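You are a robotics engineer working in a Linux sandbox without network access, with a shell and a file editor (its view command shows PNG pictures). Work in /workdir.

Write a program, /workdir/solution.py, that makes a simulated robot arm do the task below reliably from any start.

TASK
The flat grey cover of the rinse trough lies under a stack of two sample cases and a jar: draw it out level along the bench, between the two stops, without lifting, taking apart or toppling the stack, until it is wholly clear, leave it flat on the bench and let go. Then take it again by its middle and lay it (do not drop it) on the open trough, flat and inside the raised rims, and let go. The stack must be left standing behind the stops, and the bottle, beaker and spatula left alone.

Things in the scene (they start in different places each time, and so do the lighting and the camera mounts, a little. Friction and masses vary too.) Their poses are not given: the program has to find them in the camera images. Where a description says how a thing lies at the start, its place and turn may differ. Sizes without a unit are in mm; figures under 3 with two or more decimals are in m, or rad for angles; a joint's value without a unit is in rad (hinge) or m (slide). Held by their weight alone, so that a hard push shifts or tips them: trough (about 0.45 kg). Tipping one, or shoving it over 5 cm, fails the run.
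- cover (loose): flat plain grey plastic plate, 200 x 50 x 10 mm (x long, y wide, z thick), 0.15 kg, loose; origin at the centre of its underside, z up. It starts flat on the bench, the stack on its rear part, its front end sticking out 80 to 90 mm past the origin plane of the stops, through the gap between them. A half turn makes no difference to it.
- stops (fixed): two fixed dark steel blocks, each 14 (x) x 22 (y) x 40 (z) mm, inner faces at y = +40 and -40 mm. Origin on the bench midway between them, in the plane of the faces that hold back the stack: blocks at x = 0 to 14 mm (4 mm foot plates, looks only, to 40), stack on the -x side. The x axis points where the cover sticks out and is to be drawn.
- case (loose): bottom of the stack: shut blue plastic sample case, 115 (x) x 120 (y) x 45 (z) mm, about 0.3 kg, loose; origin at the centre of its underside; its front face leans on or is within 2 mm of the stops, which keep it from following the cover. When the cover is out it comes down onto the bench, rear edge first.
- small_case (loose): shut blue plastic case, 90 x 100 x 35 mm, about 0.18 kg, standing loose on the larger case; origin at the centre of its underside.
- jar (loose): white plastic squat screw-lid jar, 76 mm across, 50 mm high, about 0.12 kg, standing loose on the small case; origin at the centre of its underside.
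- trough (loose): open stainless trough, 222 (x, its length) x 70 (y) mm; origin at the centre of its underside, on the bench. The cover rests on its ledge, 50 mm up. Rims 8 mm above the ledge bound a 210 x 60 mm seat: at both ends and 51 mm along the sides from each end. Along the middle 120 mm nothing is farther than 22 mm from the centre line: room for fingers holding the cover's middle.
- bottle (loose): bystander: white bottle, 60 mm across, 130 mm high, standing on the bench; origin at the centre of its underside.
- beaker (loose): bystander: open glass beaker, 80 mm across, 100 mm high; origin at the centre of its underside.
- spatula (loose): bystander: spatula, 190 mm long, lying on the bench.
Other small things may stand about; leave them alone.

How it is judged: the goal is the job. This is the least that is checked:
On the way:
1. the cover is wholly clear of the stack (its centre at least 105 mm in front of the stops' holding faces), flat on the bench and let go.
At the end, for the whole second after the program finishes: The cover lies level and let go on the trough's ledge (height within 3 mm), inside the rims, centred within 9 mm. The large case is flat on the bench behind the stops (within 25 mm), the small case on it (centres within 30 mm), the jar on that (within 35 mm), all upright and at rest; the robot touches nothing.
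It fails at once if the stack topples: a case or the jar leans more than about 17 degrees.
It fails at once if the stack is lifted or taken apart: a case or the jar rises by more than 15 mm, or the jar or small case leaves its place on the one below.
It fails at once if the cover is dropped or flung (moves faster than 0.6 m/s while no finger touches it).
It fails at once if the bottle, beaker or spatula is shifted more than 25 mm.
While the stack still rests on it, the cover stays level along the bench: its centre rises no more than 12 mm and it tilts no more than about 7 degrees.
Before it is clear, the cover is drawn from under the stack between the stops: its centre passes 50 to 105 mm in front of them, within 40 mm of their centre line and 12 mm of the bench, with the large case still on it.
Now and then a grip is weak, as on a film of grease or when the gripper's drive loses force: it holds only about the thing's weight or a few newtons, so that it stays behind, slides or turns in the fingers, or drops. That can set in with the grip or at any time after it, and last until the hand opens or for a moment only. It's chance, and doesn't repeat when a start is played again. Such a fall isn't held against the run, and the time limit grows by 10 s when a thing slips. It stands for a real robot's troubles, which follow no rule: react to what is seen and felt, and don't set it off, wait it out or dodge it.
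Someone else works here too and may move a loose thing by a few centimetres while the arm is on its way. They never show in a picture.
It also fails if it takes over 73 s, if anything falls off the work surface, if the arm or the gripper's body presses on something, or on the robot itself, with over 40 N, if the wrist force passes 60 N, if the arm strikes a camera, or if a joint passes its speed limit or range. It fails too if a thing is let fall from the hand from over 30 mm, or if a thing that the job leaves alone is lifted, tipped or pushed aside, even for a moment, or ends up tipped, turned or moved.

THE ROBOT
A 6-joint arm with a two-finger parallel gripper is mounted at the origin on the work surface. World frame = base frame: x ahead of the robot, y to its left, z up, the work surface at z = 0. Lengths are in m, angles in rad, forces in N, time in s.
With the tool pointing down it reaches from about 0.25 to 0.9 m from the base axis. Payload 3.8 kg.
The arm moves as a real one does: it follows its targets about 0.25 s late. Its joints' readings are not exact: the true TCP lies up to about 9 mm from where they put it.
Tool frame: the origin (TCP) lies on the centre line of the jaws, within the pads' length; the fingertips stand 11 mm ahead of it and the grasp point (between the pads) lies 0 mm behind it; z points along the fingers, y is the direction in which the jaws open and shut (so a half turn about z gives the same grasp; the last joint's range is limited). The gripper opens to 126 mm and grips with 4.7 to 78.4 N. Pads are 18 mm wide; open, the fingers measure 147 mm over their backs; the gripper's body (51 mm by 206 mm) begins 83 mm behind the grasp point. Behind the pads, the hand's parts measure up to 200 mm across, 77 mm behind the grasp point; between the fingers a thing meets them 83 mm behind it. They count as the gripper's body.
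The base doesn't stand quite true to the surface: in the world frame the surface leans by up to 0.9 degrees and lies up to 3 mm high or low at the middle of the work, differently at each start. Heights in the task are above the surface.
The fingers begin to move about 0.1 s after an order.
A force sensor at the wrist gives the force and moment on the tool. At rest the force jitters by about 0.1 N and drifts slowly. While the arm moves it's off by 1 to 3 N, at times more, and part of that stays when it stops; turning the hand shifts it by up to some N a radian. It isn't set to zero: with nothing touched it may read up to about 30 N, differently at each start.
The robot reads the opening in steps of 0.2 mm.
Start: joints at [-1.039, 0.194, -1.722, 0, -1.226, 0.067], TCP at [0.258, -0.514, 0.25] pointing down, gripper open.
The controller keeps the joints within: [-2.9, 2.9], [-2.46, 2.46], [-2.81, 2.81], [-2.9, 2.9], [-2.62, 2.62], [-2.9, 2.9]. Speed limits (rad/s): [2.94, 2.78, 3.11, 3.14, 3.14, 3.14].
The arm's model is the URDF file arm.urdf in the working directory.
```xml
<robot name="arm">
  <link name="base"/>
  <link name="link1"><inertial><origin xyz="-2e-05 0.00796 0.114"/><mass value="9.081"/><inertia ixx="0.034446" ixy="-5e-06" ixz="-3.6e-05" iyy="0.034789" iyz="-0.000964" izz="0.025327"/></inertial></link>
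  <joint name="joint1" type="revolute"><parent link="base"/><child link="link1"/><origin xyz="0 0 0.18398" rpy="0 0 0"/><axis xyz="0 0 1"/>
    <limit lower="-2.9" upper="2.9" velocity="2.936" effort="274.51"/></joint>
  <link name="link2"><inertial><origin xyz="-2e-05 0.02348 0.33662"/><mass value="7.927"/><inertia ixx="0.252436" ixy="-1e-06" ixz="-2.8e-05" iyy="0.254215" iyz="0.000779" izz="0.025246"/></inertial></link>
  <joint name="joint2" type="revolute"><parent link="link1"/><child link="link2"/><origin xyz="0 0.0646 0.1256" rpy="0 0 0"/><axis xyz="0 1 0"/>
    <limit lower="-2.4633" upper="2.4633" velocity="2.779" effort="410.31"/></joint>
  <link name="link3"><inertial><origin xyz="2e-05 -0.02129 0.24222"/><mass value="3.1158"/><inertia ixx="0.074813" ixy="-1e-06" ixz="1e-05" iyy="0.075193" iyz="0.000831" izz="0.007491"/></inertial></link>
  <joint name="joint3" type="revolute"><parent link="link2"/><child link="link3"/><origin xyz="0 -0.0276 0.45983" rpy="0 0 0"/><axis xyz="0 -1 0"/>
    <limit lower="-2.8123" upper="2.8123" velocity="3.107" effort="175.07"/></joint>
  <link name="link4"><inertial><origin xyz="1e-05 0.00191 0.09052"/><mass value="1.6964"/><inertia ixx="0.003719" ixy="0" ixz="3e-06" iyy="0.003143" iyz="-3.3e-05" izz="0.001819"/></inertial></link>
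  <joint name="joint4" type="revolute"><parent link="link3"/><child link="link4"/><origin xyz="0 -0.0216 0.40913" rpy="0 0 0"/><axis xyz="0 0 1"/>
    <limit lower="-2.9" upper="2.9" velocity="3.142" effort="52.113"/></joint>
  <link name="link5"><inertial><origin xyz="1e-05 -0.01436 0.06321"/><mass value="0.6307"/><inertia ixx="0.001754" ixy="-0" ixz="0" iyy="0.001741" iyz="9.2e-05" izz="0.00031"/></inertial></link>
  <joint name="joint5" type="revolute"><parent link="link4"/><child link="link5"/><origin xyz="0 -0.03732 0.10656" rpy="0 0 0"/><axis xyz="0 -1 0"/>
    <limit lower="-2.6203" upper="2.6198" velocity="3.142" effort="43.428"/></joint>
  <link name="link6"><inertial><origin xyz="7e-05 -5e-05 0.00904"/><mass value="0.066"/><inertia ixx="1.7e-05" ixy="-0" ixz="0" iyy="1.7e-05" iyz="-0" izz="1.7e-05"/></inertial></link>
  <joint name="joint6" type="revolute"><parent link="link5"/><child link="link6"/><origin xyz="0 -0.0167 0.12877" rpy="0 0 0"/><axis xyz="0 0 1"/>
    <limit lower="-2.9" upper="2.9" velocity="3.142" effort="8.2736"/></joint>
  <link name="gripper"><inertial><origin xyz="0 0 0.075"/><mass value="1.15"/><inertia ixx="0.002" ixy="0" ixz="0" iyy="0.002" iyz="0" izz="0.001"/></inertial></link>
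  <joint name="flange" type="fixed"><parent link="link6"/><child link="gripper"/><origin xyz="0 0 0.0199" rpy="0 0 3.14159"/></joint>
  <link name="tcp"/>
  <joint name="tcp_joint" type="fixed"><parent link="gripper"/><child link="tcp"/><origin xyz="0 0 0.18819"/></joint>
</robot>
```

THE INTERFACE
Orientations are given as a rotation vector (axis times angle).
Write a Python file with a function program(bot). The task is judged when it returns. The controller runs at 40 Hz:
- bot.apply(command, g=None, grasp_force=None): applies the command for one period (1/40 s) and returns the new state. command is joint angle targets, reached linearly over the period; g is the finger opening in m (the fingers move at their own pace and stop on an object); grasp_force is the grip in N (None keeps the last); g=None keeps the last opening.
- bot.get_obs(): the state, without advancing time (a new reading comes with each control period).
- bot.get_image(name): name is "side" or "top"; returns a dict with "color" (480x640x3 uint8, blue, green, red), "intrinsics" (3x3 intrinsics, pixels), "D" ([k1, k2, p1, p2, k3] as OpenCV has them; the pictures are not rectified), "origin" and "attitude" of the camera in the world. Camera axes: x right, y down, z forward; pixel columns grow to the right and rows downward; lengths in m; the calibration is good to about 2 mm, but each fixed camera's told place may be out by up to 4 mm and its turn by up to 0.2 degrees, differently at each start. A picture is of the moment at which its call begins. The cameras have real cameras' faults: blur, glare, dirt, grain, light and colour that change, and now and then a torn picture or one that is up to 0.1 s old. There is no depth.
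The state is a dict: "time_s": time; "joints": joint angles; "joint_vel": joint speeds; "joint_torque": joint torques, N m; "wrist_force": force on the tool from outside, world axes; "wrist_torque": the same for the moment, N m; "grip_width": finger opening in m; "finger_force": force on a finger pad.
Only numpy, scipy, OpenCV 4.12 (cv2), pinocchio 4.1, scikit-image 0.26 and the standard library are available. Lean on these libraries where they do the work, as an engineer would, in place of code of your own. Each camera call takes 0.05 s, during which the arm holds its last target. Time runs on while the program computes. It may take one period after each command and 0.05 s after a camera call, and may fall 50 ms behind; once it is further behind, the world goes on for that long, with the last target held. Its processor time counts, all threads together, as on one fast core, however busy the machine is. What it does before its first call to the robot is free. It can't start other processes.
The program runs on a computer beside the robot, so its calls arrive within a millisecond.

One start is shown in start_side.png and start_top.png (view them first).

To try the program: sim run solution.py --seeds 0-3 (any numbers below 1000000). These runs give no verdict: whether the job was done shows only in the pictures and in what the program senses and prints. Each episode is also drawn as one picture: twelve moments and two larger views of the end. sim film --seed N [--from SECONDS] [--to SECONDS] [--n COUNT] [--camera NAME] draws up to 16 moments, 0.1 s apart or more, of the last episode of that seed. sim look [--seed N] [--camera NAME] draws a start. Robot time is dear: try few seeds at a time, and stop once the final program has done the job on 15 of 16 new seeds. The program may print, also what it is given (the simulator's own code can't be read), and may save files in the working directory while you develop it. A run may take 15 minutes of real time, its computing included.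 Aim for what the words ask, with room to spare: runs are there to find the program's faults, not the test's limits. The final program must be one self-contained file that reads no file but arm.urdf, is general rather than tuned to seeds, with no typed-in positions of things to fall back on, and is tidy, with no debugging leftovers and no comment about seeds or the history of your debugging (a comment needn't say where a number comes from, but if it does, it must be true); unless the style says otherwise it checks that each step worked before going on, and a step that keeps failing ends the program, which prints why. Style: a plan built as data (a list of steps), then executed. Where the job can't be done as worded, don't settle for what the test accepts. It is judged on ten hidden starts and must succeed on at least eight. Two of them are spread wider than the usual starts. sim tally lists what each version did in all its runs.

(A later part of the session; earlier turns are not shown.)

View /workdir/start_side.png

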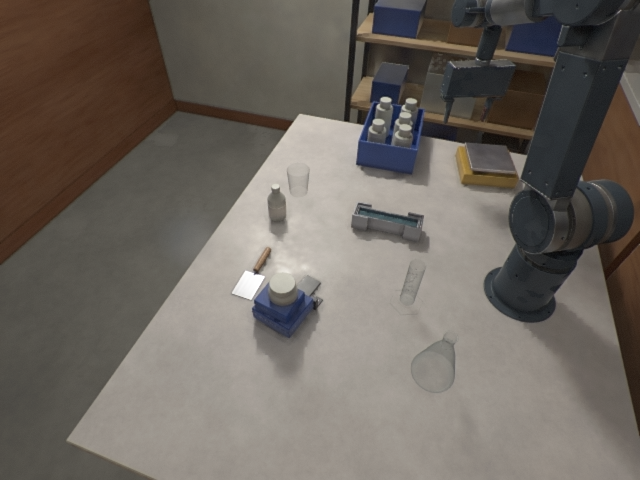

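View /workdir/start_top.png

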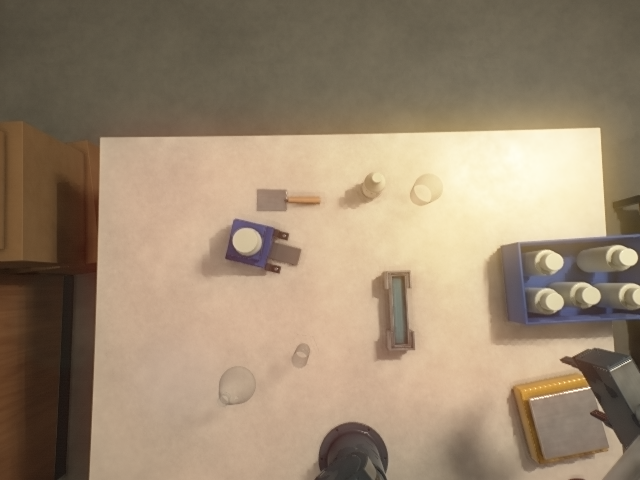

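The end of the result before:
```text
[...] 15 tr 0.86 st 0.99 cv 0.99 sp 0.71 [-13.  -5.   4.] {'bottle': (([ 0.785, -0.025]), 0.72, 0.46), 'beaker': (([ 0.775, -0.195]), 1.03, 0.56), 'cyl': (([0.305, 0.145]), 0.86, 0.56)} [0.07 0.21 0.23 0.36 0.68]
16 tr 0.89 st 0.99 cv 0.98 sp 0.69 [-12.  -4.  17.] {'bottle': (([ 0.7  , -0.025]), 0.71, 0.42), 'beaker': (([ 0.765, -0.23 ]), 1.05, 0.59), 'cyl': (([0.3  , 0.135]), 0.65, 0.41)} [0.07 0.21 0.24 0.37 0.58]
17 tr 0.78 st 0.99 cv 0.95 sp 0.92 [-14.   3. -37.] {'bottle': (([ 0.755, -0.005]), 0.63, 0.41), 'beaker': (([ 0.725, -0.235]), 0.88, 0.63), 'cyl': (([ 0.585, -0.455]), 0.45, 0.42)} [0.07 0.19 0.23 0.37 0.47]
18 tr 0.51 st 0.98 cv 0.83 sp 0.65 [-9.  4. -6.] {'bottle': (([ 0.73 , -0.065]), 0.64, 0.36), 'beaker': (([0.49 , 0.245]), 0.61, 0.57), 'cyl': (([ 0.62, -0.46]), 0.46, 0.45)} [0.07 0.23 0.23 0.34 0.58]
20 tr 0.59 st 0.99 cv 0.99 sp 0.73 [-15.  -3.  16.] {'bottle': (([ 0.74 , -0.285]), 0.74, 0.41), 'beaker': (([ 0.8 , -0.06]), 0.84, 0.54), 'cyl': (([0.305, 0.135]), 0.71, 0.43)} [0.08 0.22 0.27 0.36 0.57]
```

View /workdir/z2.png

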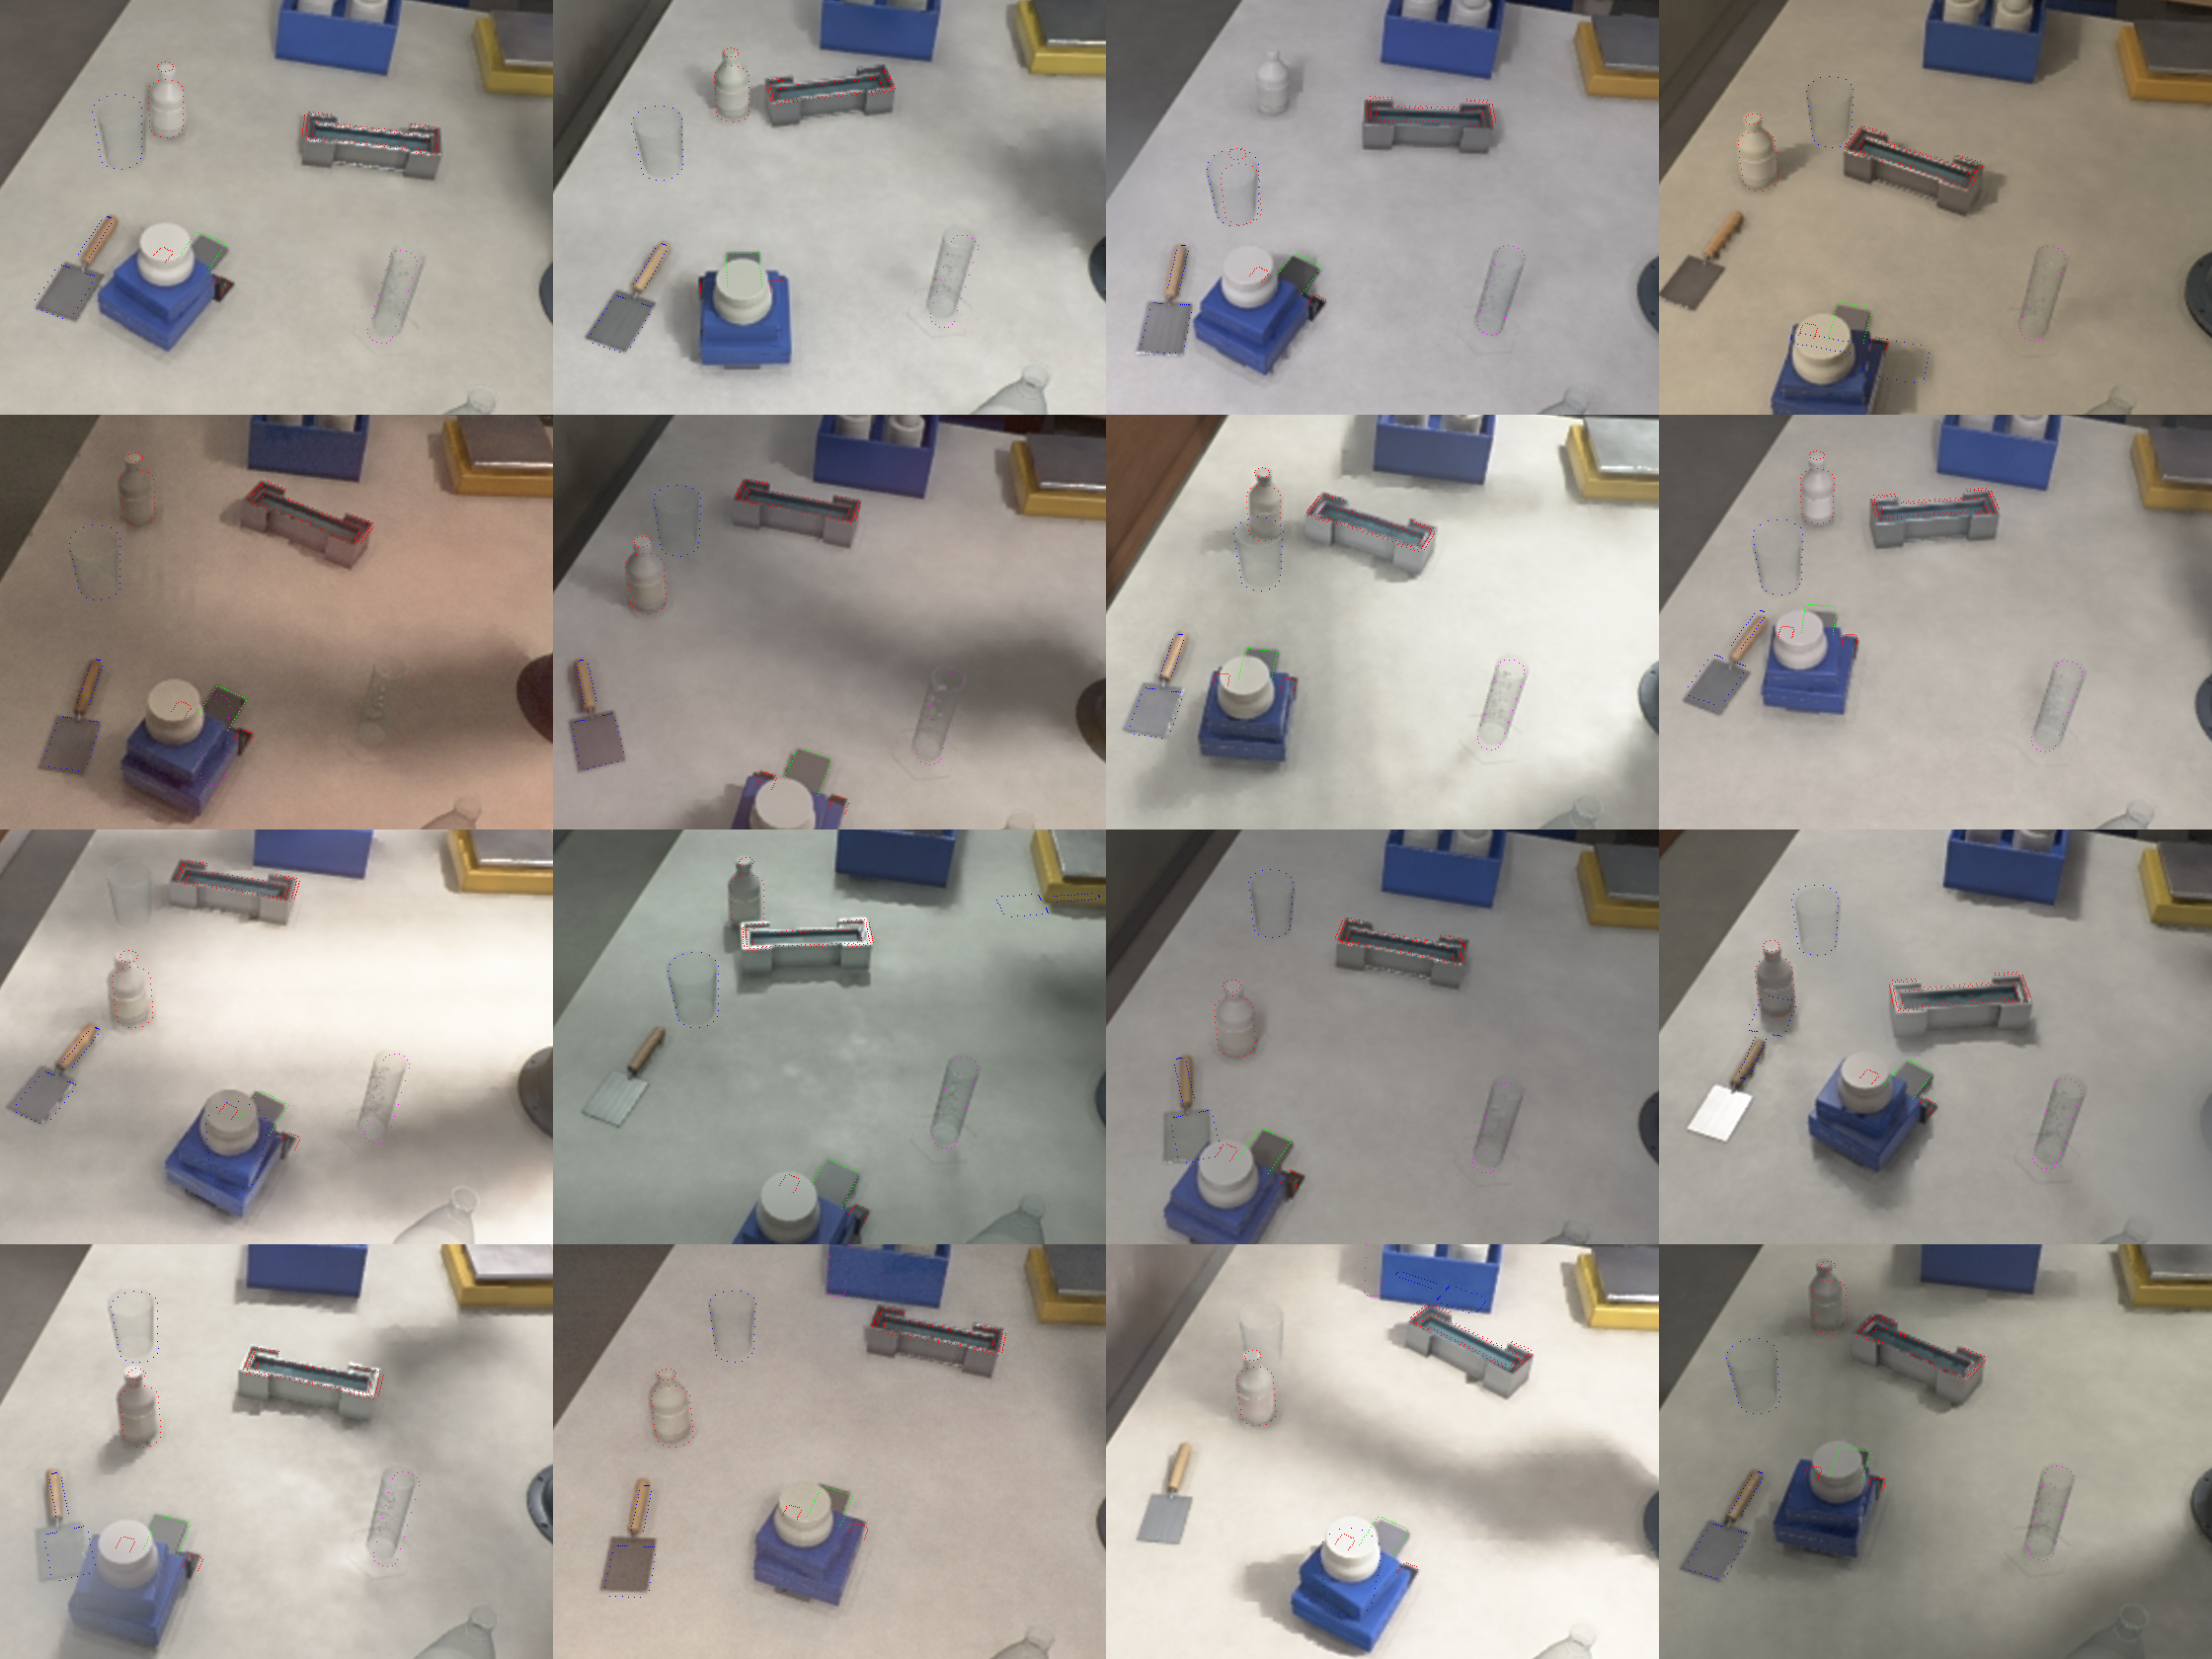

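```bash
cd /workdir; cat > arm.py <<'E'
import pinocchio as pin
PERIOD=1/40
class Arm:
    def __init__(self, bot):
        self.bot=bot
        self.model=pin.buildModelFromUrdf("arm.urdf"); self.data=self.model.createData(); self.tcp=self.model.getFrameId("tcp")
        self.obs=bot.get_obs(); self.q=np.array(self.obs["joints"]); self.target=self.place(self.q); self.log=[]
    def place(self,q=None):
        pin.framesForwardKinematics(self.model,self.data,np.asarray(self.obs["joints"] if q is None else q))
        f=self.data.oMf[self.tcp]
        return np.r_[f.translation[:2],np.arctan2(f.rotation[1,0],f.rotation[0,0]),f.translation[2]]
    def solve(self,t,q):
        goal=pin.SE3(pin.rpy.rpyToMatrix(np.pi,0,t[2]),np.array([t[0],t[1],t[3]]))
        for _ in range(20):
            pin.framesForwardKinematics(self.model,self.data,q)
            e=pin.log6(self.data.oMf[self.tcp].actInv(goal)).vector
            if np.linalg.norm(e)<1e-6: break
            q=q+np.linalg.solve(pin.computeFrameJacobian(self.model,self.data,q,self.tcp),e)
        return q
    def step(self,t=None,g=None,f=None):
        if t is not None: self.q=self.solve(t,self.q); self.target=np.array(t)
        self.obs=o=self.bot.apply(self.q,g,f)
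        self.log.append(np.r_[o['time_s'],self.target,self.place(),o['wrist_force'],o['wrist_torque'],o['grip_width'],o['finger_force']])
    def wait(self,s):
        for _ in range(int(s/PERIOD)): self.step()
    def move(self,t,T):
        a=self.target.copy()
        for u in np.linspace(0,1,int(T/PERIOD)+1)[1:]: self.step(a+(t-a)*u*u*u*(10-15*u+6*u*u))
E
cat > e1_body.py <<'E'
import pickle
def program(bot):
    A=Arm(bot); pics={}
    def snap(k): pics[k]={n:[bot.get_image(n) for i in range(4)] for n in ('top','side')}
    def probe(v):
        f0=np.mean([l[11] for l in A.log[-4:]])
        while A.obs['wrist_force'][2]-f0<4 and A.target[3]>-.01: A.step(A.target-(0,0,0,v*PERIOD))
        p=A.place(); print('touch',A.obs['time_s'],p,A.target); t=A.target.copy(); t[3]=p[3]+.002; A.step(t); A.wait(.6)
    try:
        snap('start'); v=View(pics['start']['top']); print(A.target)
        tr=facing(find(v,TROUGH_ROUGH,TROUGH_FINE,np.pi)[0],0); st=find(v,STOPS_ROUGH,STOPS_FINE,2*np.pi)[0]; cv=find_cover_end(v,st)[0]
        print(tr,st,cv)
        yaw=facing(cv,A.target[2]+.8)[2]
        def at(p,z): return np.r_[facing(p,yaw),z]
        g=compose(cv,(.078,0,0)); e=compose(g,(.135,0,0))
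        A.step(g=.09)
        A.move(at(e,.2),2); A.move(at(e,.032),1.2); A.wait(.5); probe(.015); ze=A.target[3]
        A.move(at(e,.04),.5); A.move(at(g,.04),1); A.move(at(g,ze+.008),.6);A.wait(.5); probe(.008); snap('grasp')
        print('close',A.obs['time_s'])
        for w in np.arange(.075,.044,-.0004): A.step(g=w,f=10)
        A.step(g=.03,f=50); A.wait(.5); print('draw',A.obs['time_s'],A.q)
        A.move(at(e,ze),4); A.wait(.5); A.step(g=.09); A.wait(.5)
        m=compose(e,(-.078,0,0)); A.move(at(m,ze+.002),1); A.wait(.4); snap('mid')
        A.step(g=.03,f=50); A.wait(.8); A.move(at(m,.1),1);A.wait(.5); print('lifted',A.obs['time_s'])
        yaw=facing(tr,A.target[2]-1.5)[2]
        for k,y in (('near',.08),('over',0),('far',-.08)):
            A.move(at(compose(tr,(0,y,0)),.095),1.8 if k=='near' else .8); A.wait(.5); snap(k); print(k,A.target,A.place(),A.q)
    finally:
        pickle.dump((np.array(A.log),pics),open('data/e1.pkl','wb'))
E
cat vis.py arm.py e1_body.py > e1.py; sim run e1.py --seeds 3
python3 -c "
import pickle,numpy as np,cv2
np.set_printoptions(precision=2,suppress=True,linewidth=200)
L,p=pickle.load(open('data/e1.pkl','rb'))
cv2.imwrite('z.png',np.vstack([np.hstack([cv2.resize(p[k][n][1]['color'][150:390,200:480] if n=='top' else p[k][n][1]['color'][110:350,220:500],None,fx=1.6,fy=1.6,interpolation=cv2.INTER_CUBIC) for k in ('grasp','mid','near','over','far')]) for n in ('top','side')]))
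"
```

View /workdir/z.png

```text
seed 3: ran (30.57 s, 0.5 s of it while the program computed)
  peaks (forces smoothed over 0.04 s; joint_speed as a share of its limit): {'wrist_N': 37.77, 'joint_speed': 0.5}; upsets: ['trough was moved 25 mm at 2.1 s']
  printed:
    [ 0.25748826 -0.51353043 -1.10601166  0.24862753]
    [ 0.54199163 -0.11344087 -0.16971976] [0.55444237 0.25607506 4.76038898] [0.54763825 0.27175603 4.78438898]
    touch 5.975 [ 0.56297554  0.05961914 -1.49834343  0.01498535] [ 0.562961    0.05930788 -1.49879633  0.011375  ]
    touch 10.55 [ 0.55326545  0.19397407 -1.49883843  0.01568833] [ 0.5532494   0.19395811 -1.49879633  0.01378535]
    close 11.15
    draw 14.025 [ 4.03113909e-01  4.90132927e-01 -1.85536335e+00  5.99653888e-17
     -7.96096377e-01  1.90191289e+00]
    lifted 23.175
    near [ 0.55550412 -0.0345903  -3.31131241  0.095     ] [ 0.55600906 -0.03425416 -2.89220853  0.0963344 ] [ 7.25583464e-03  3.23063082e-01 -1.90181535e+00  1.52598144e-16
     -9.16714222e-01  3.31857090e+00]
    over [ 0.54199163 -0.11344087 -3.31131241  0.095     ] [ 0.54193664 -0.11271518 -3.03531685  0.09481105] [-1.36524172e-01  3.17857972e-01 -1.90886401e+00  1.63886137e-16
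     -9.14870669e-01  3.17479089e+00]
    far [ 0.52847913 -0.19229144 -3.31131241  0.095     ] [ 0.52883927 -0.19163998  3.10416334  0.09508733] [-2.80239808e-01  3.33654417e-01 -1.88739196e+00  1.76202755e-16
     -9.20546276e-01  3.03107525e+00]
seed 3 drawn, picture: /workdir/pics/film_17_3.png
1 run
```

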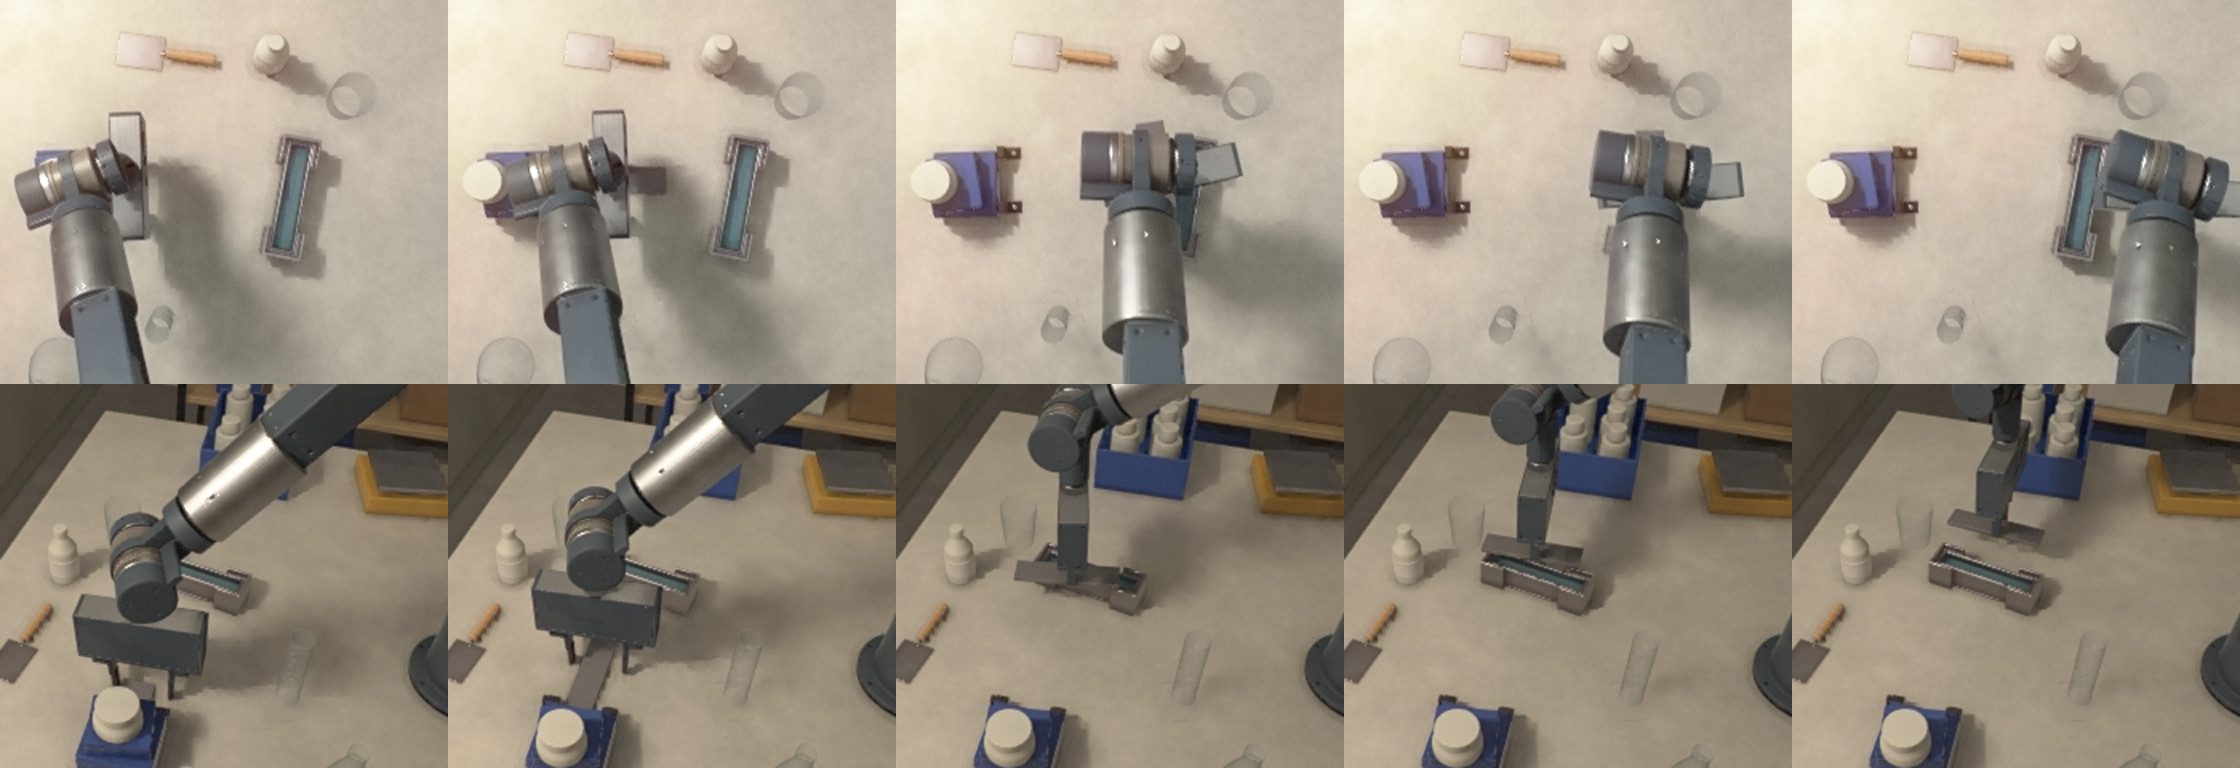

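```bash
cd /workdir; cat > plot.py <<'E'
import numpy as np,cv2
def plot(t,rows,name='z.png',W=1800,H=230):
    out=[]
    for title,Y in rows:
        Y=np.asarray(Y).reshape(len(t),-1); im=np.full((H,W,3),255,'uint8'); lo,hi=Y.min(),Y.max()+1e-9
        X=60+(t-t[0])/(t[-1]-t[0])*(W-70)
        for s in np.arange(np.ceil(t[0]),t[-1]):
            x=int(60+(s-t[0])/(t[-1]-t[0])*(W-70)); cv2.line(im,(x,0),(x,H),(225,)*3); cv2.putText(im,'%d'%s,(x,H-2),0,.35,(0,0,0))
        for v in np.linspace(lo,hi,5):
            y=int(H-15-(v-lo)/(hi-lo)*(H-30)); cv2.line(im,(60,y),(W,y),(225,)*3); cv2.putText(im,'%.3g'%v,(0,y),0,.4,(0,0,0))
        for y,c in zip(Y.T,((0,0,255),(0,160,0),(255,0,0))): cv2.polylines(im,[np.c_[X,H-15-(y-lo)/(hi-lo)*(H-30)].astype('int32')],False,c)
        cv2.putText(im,title,(70,12),0,.5,(0,0,0)); out.append(im)
    cv2.imwrite(name,np.vstack(out))
E
python3 -c "
import pickle,numpy as np
from plot import *
np.set_printoptions(precision=2,suppress=True,linewidth=200)
L,p=pickle.load(open('data/e1.pkl','rb'))
F=L[:,9:12]-L[0,9:12];T=L[:,12:15]-L[0,12:15]
plot(L[:,0],[('F',F.clip(-8,12)),('T',T.clip(-.5,.5)),('z',L[:,[4,8]].clip(0,.03)*1000),('err',((L[:,[1,2,4]]-L[:,[5,6,8]])*1000).clip(-3,3)),('w',L[:,15]),('ff',L[:,16])])
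for a,b in ((5.8,6.5),(10.45,10.9),(11.5,13.6)):
  m=(L[:,0]>a)&(L[:,0]<b); print(np.c_[L[m,0],L[m][:,[4,8]]*1000,F[m],T[m]*100,L[m,15]*1000,L[m,16]])
"
```

View /workdir/z.png

View /workdir/pics/film_17_3.png

```text
[[  5.83  13.62  17.14   0.53  -0.12  -0.13   0.54  -1.59   0.55  90.05   0.  ]
 [  5.85  13.25  16.76   0.16  -0.14  -0.12   0.38  -1.35   0.35  90.05   0.  ]
 [  5.88  12.87  16.39  -0.01   0.42  -0.21   0.94  -1.51   0.8   90.05   0.  ]
 [  5.9   12.5   16.01  -0.4    0.16  -0.24   0.72  -1.     0.75  90.05   0.  ]
 [  5.92  12.12  15.64  -0.35   0.33  -0.37   1.05  -0.99   0.73  90.05   0.  ]
 [  5.95  11.75  15.27   0.3   -0.06  -0.12   1.24  -1.73   0.94  90.05   0.  ]
 [  5.97  11.37  14.99  -4.22   0.11  15.02   8.92  21.04   2.71  90.05   8.17]
 [  6.    16.99  14.9   -8.46  -0.39  28.23   7.83  37.55   2.46  89.9   14.61]
 [  6.03  16.99  14.86  -9.99  -0.49  35.13   8.23  48.41   2.66  89.9   17.78]
 [  6.05  16.99  14.85 -10.37  -0.32  36.97  11.72  52.92   3.59  89.9   18.69]
 [  6.08  16.99  14.86 -10.09  -0.45  36.54   8.85  48.02   3.02  89.9   18.43]
 [  6.1   16.99  14.86  -9.96  -0.43  36.22   8.56  46.69   3.12  89.9   18.28]
 [  6.12  16.99  14.86  -9.93  -0.34  36.21   9.23  46.94   2.91  89.9   18.33]
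 [  6.15  16.99  14.86  -9.93  -0.25  36.16   9.92  46.01   3.84  89.9   18.3 ]
 [  6.17  16.99  14.86  -9.86  -0.38  36.25   8.93  46.08   3.52  89.9   18.29]
 [  6.2   16.99  14.86  -9.84  -0.35  36.32  10.21  45.5    2.95  89.9   18.29]
 [  6.22  16.99  14.86  -9.91  -0.31  36.23   9.08  45.53   2.73  89.9   18.29]
 [  6.25  16.99  14.86 -10.    -0.48  36.27   9.01  45.1    2.78  89.9   18.29]
 [  6.28  16.99  14.86  -9.85  -0.44  36.06  10.28  45.63   3.61  89.9   18.29]
 [  6.3   16.99  14.86  -9.91  -0.43  36.27   9.46  45.63   2.72  89.9   18.29]
 [  6.33  16.99  14.86  -9.88  -0.29  36.2    8.98  45.52   3.48  89.9   18.29]
 [  6.35  16.99  14.85  -9.88  -0.19  36.11   8.85  44.81   3.93  89.9   18.28]
 [  6.38  16.99  14.86  -9.94  -0.31  36.07   9.97  45.46   2.4   89.9   18.29]
 [  6.4   16.99  14.86  -9.81  -0.33  36.22   8.8   45.91   2.67  89.9   18.29]
 [  6.42  16.99  14.86  -9.9   -0.35  36.21   8.8   45.65   3.52  89.9   18.29]
 [  6.45  16.99  14.86  -9.97  -0.34  36.28   9.24  45.06   3.03  89.9   18.29]
 [  6.47  16.99  14.86 -10.01  -0.41  36.18   9.52  45.6    2.53  89.9   18.28]]
[[ 10.47  14.39  16.26  -0.31  -0.18  -0.43   1.7   -0.38   0.71  90.05   0.  ]
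 [ 10.5   14.19  16.06  -0.45  -0.15   0.18   0.93  -0.73   0.33  90.05   0.  ]
 [ 10.53  13.99  15.86  -0.27  -0.07  -0.16   0.88  -0.21   0.38  90.05   0.  ]
 [ 10.55  13.79  15.69  -1.47  -0.28   5.4   -0.93  -0.97   0.02  90.05   3.04]
 [ 10.57  17.69  15.64  -3.67  -0.99  11.83 -14.43  18.95  -2.87  90.05   6.13]
 [ 10.6   17.69  15.61  -4.84  -1.27  16.75 -18.49  24.85  -3.97  89.9    8.45]
 [ 10.62  17.69  15.61  -5.06  -1.35  17.77 -18.19  23.77  -4.8   89.9    9.13]
 [ 10.65  17.69  15.61  -5.    -1.36  17.57 -19.07  19.96  -4.58  89.9    8.99]
 [ 10.68  17.69  15.61  -4.82  -1.4   17.67 -19.52  18.34  -4.25  89.9    8.94]
 [ 10.7   17.69  15.61  -4.76  -1.43  17.78 -18.99  18.2   -4.09  89.9    8.98]
 [ 10.72  17.69  15.61  -4.7   -1.42  17.51 -19.27  17.28  -4.27  89.9    8.96]
 [ 10.75  17.69  15.61  -4.75  -1.44  17.57 -20.1   18.14  -4.1   89.9    8.95]
 [ 10.78  17.69  15.61  -4.84  -1.37  17.66 -20.34  17.38  -3.63  89.9    8.96]
 [ 10.8   17.69  15.6   -4.78  -1.33  17.72 -20.59  17.36  -4.55  89.9    8.95]
 [ 10.82  17.69  15.61  -4.8   -1.47  17.68 -20.36  17.32  -3.86  89.9    8.95]
 [ 10.85  17.69  15.61  -4.65  -1.46  17.59 -19.79  17.04  -4.06  89.9    8.95]
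 [ 10.88  17.69  15.61  -4.76  -1.47  17.6  -20.58  17.52  -4.02  89.9    8.95]]
[[  11.57   17.69   15.61   -4.88   -1.36   17.64  -20.16   17.92   -4.56   89.9     8.95]
 [  11.6    17.69   15.61   -4.8    -1.55   17.58  -20.17   17.14   -3.96   89.9     8.95]
 [  11.62   17.69   15.61   -4.83   -1.32   17.54  -19.7    17.01   -3.36   89.9     8.95]
 [  11.65   17.69   15.6    -4.82   -1.37   17.63  -20.07   18.14   -3.72   89.9     8.95]
 [  11.68   17.69   15.67    3.99    0.33    5.45   10.68 -102.68   -3.58   88.35    2.11]
 [  11.7    17.69   15.62    4.63    0.5     5.63   14.82 -126.09    0.28   85.09    2.6 ]
 [  11.72   17.69   15.58    5.26    0.12    5.25    9.94 -135.78   -0.05   81.06    2.77]
 [  11.75   17.69   15.54    4.06    0.02    4.44   10.62 -120.35    0.47   78.12    2.65]
 [  11.78   17.69   15.53    3.3     0.02    3.7     8.41  -94.87   -0.18   76.26    2.06]
 [  11.8    17.69   15.53    2.85    0.22    3.15    8.89  -77.82    0.23   74.86    1.66]
 [  11.82   17.69   15.52    2.92    0.08    3.02    6.16  -77.51    0.31   73.94    1.66]
 [  11.85   17.69   15.51    2.83    0.02    2.97    7.33  -78.87    0.72   73.32    1.71]
 [  11.88   17.69   15.5     2.63    0.08    2.9     7.84  -71.43    0.3    72.69    1.58]
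 [  11.9    17.69   15.5     2.46   -0.03    2.64    7.22  -65.81    0.05   72.23    1.44]
 [  11.93   17.69   15.5     2.45    0.05    2.55    6.79  -65.64    0.85   71.77    1.43]
 [  11.95   17.69   15.49    2.43    0.03    2.38    6.97  -63.84    0.4    71.3     1.41]
 [  11.97   17.69   15.49    2.19    0.06    2.21    6.18  -60.09    0.28   70.83    1.32]
 [  12.     17.69   15.48    2.26    0.1     2.32    5.68  -56.82   -0.24   70.37    1.26]
 [  12.03   17.69   15.48    1.96   -0.03    2.19    6.16  -55.9    -0.25   70.06    1.24]
 [  12.05   17.69   15.48    1.92   -0.07    1.98    5.71  -53.41    0.4    69.59    1.18]
 [  12.07   17.69   15.47    1.89   -0.09    1.9     5.34  -50.5     0.94   69.13    1.12]
 [  12.1    17.69   15.47    1.66   -0.09    2.02    5.63  -48.74    0.52   68.82    1.09]
 [  12.12   17.69   15.47    1.6    -0.01    1.81    5.24  -46.33    0.39   68.36    1.04]
 [  12.15   17.69   15.46    1.57   -0.05    1.8     5.43  -43.63   -0.06   68.04    0.98]
 [  12.18   17.69   15.46    1.64    0.06    1.77    4.93  -42.79    0.31   67.58    0.94]
 [  12.2    17.69   15.46    1.28   -0.09    1.43    4.91  -40.22    0.34   67.27    0.9 ]
 [  12.22   17.69   15.45    1.31    0.03    1.45    4.86  -37.88   -0.21   66.81    0.84]
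 [  12.25   17.69   15.45    1.38   -0.08    1.34    4.92  -35.04    0.35   66.34    0.8 ]
 [  12.28   17.69   15.45    1.26    0.01    1.16    4.57  -33.43    1.02   66.03    0.74]
 [  12.3    17.69   15.5     0.21    0.19    0.41    4.5   -10.98    0.57   65.56    0.16]
 [  12.32   17.69   15.6    -0.23   -0.19   -0.36   -0.65    2.57    0.64   65.25    0.  ]
 [  12.35   17.69   15.8    -0.05   -0.13   -0.26    0.34    1.21    1.24   64.79    0.  ]
 [  12.38   17.69   16.01    0.11    0.02   -0.6     0.19   -8.45    0.09   64.32    0.22]
 [  12.4    17.69   16.21    0.73   -0.17   -0.4    -0.85  -11.86    0.4    64.02    0.27]
 [  12.43   17.69   16.42    0.77   -0.31   -0.88   -0.1   -12.48    0.16   63.55    0.27]
 [  12.45   17.69   16.61    0.77   -0.39   -0.81   -0.58  -11.52   -0.82   63.24    0.27]
 [  12.47   17.69   16.78    0.45   -0.45   -0.68   -0.35  -12.11   -0.11   62.77    0.27]
 [  12.5    17.69   16.94    0.8    -0.3    -0.58   -0.79  -12.39    0.37   62.31    0.27]
 [  12.53   17.69   17.06    0.46   -0.43   -0.58   -0.74  -12.02   -0.49   62.      0.27]
 [  12.55   17.69   17.17    0.56   -0.38   -0.68   -1.34  -11.86   -0.48   61.53    0.27]
 [  12.57   17.69   17.25    0.67   -0.14   -0.75   -0.95  -11.56    0.49   61.23    0.27]
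 [  12.6    17.69   17.32    0.62   -0.18   -0.68   -0.75  -12.5     0.14   60.76    0.27]
 [  12.62   17.69   17.37    0.59   -0.43   -0.84   -2.19  -12.5    -0.52   60.45    0.28]
 [  12.65   17.69   17.41    0.66   -0.3    -0.8    -1.57  -12.15   -0.23   59.98    0.28]
 [  12.68   17.69   17.43    0.74   -0.16   -0.83   -3.13  -12.21   -0.67   59.52    0.28]
 [  12.7    17.69   17.45    0.55   -0.21   -0.83   -3.25  -12.27   -0.3    59.21    0.28]
 [  12.72   17.69   17.46    0.68   -0.21   -0.86   -3.25  -12.09    0.02   58.74    0.28]
 [  12.75   17.69   17.47    0.63   -0.53   -0.87   -3.98  -12.11   -1.05   58.44    0.28]
 [  12.78   17.69   17.48    0.73   -0.33   -0.87   -3.08  -11.79   -0.36   57.97    0.28]
 [  12.8    17.69   17.48    0.67   -0.31   -0.92   -2.87  -12.08   -0.25   57.66    0.28]
 [  12.82   17.69   17.5     0.87   -0.23   -1.     -0.85  -15.27   -0.28   57.2     0.31]
 [  12.85   17.69   17.5     0.3    -0.28   -0.92    2.11   -9.91   -0.04   56.73    0.25]
 [  12.88   17.69   17.5     0.65    0.45   -0.93   11.52  -13.47    1.27   56.42    0.35]
 [  12.9    17.69   17.52    0.93    0.45   -0.97    9.23  -16.38    0.6    55.95    0.37]
 [  12.93   17.69   17.52    0.76    0.42   -1.11   11.47  -15.15    1.04   55.65    0.36]
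 [  12.95   17.69   17.53    0.94    0.42   -1.03    9.92  -15.56    0.82   55.18    0.37]
 [  12.97   17.69   17.53    0.89    0.45   -0.93   10.78  -16.2     0.92   54.71    0.37]
 [  13.     17.69   17.53    0.83    0.43   -1.01   10.94  -15.43    1.22   54.41    0.37]
 [  13.03   17.69   17.54    0.96    0.41   -0.95   11.25  -15.55    1.21   53.94    0.37]
 [  13.05   17.69   17.54    0.84    0.42   -0.96   11.24  -15.45    0.84   53.63    0.36]
 [  13.07   17.69   17.54    0.69    0.32   -1.03   11.74  -16.27    1.28   53.16    0.37]
 [  13.1    17.69   17.55    0.74    0.4    -0.91   10.74  -15.33    1.15   52.85    0.37]
 [  13.12   17.69   17.55    0.67    0.34   -0.89   11.24  -15.57    0.54   52.39    0.37]
 [  13.15   17.69   17.55    0.83    0.38   -0.97   10.87  -16.63    1.     51.92    0.37]
 [  13.18   17.69   17.55    0.91    0.5    -0.88   12.18  -16.36    0.83   51.62    0.36]
 [  13.2    17.69   17.55    0.66    0.61   -0.96   15.35  -14.57    0.01   51.15    0.87]
 [  13.22   17.69   17.55    0.99    1.11   -1.6    22.79  -18.06   -4.9    50.84    5.26]
 [  13.25   17.69   17.55    1.17    1.13   -2.04   25.91  -19.58   -8.6    50.53    9.91]
 [  13.28   17.69   17.54    0.84    0.98   -1.98   25.75  -18.01   -8.32   50.53    9.88]
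 [  13.3    17.69   17.54    1.1     1.15   -1.95   25.87  -17.97   -8.59   50.53    9.88]
 [  13.32   17.69   17.54    0.99    1.32   -1.97   24.95  -18.74   -8.2    50.53    9.88]
 [  13.35   17.69   17.54    1.12    1.07   -1.83   25.8   -17.7    -8.58   50.53    9.88]
 [  13.38   17.69   17.54    1.07    1.17   -1.86   25.68  -18.17   -8.19   50.53    9.88]
 [  13.4    17.69   17.54    1.08    1.13   -1.91   25.76  -18.34   -8.29   50.53    9.88]
 [  13.43   17.69   17.54    0.89    1.22   -1.94   25.52  -17.41   -8.05   50.53    9.88]
 [  13.45   17.69   17.54    1.      1.17   -2.04   25.63  -18.19   -8.16   50.53    9.88]
 [  13.47   17.69   17.54    0.94    1.07   -2.     25.99  -17.56   -8.22   50.53    9.88]
 [  13.5    17.69   17.55    1.06    1.13   -2.1    26.1   -17.43   -8.03   50.53    9.88]
 [  13.53   17.69   17.54    1.11   -0.14   -2.26    2.58  -12.42   -6.21   49.76   49.25]
 [  13.55   17.69   17.53    0.3     0.02   -1.57    0.17    2.2    -6.56   49.6    49.23]
 [  13.57   17.69   17.53    0.35    0.04   -1.55   -1.79   -2.68   -6.76   49.6    49.22]]
```

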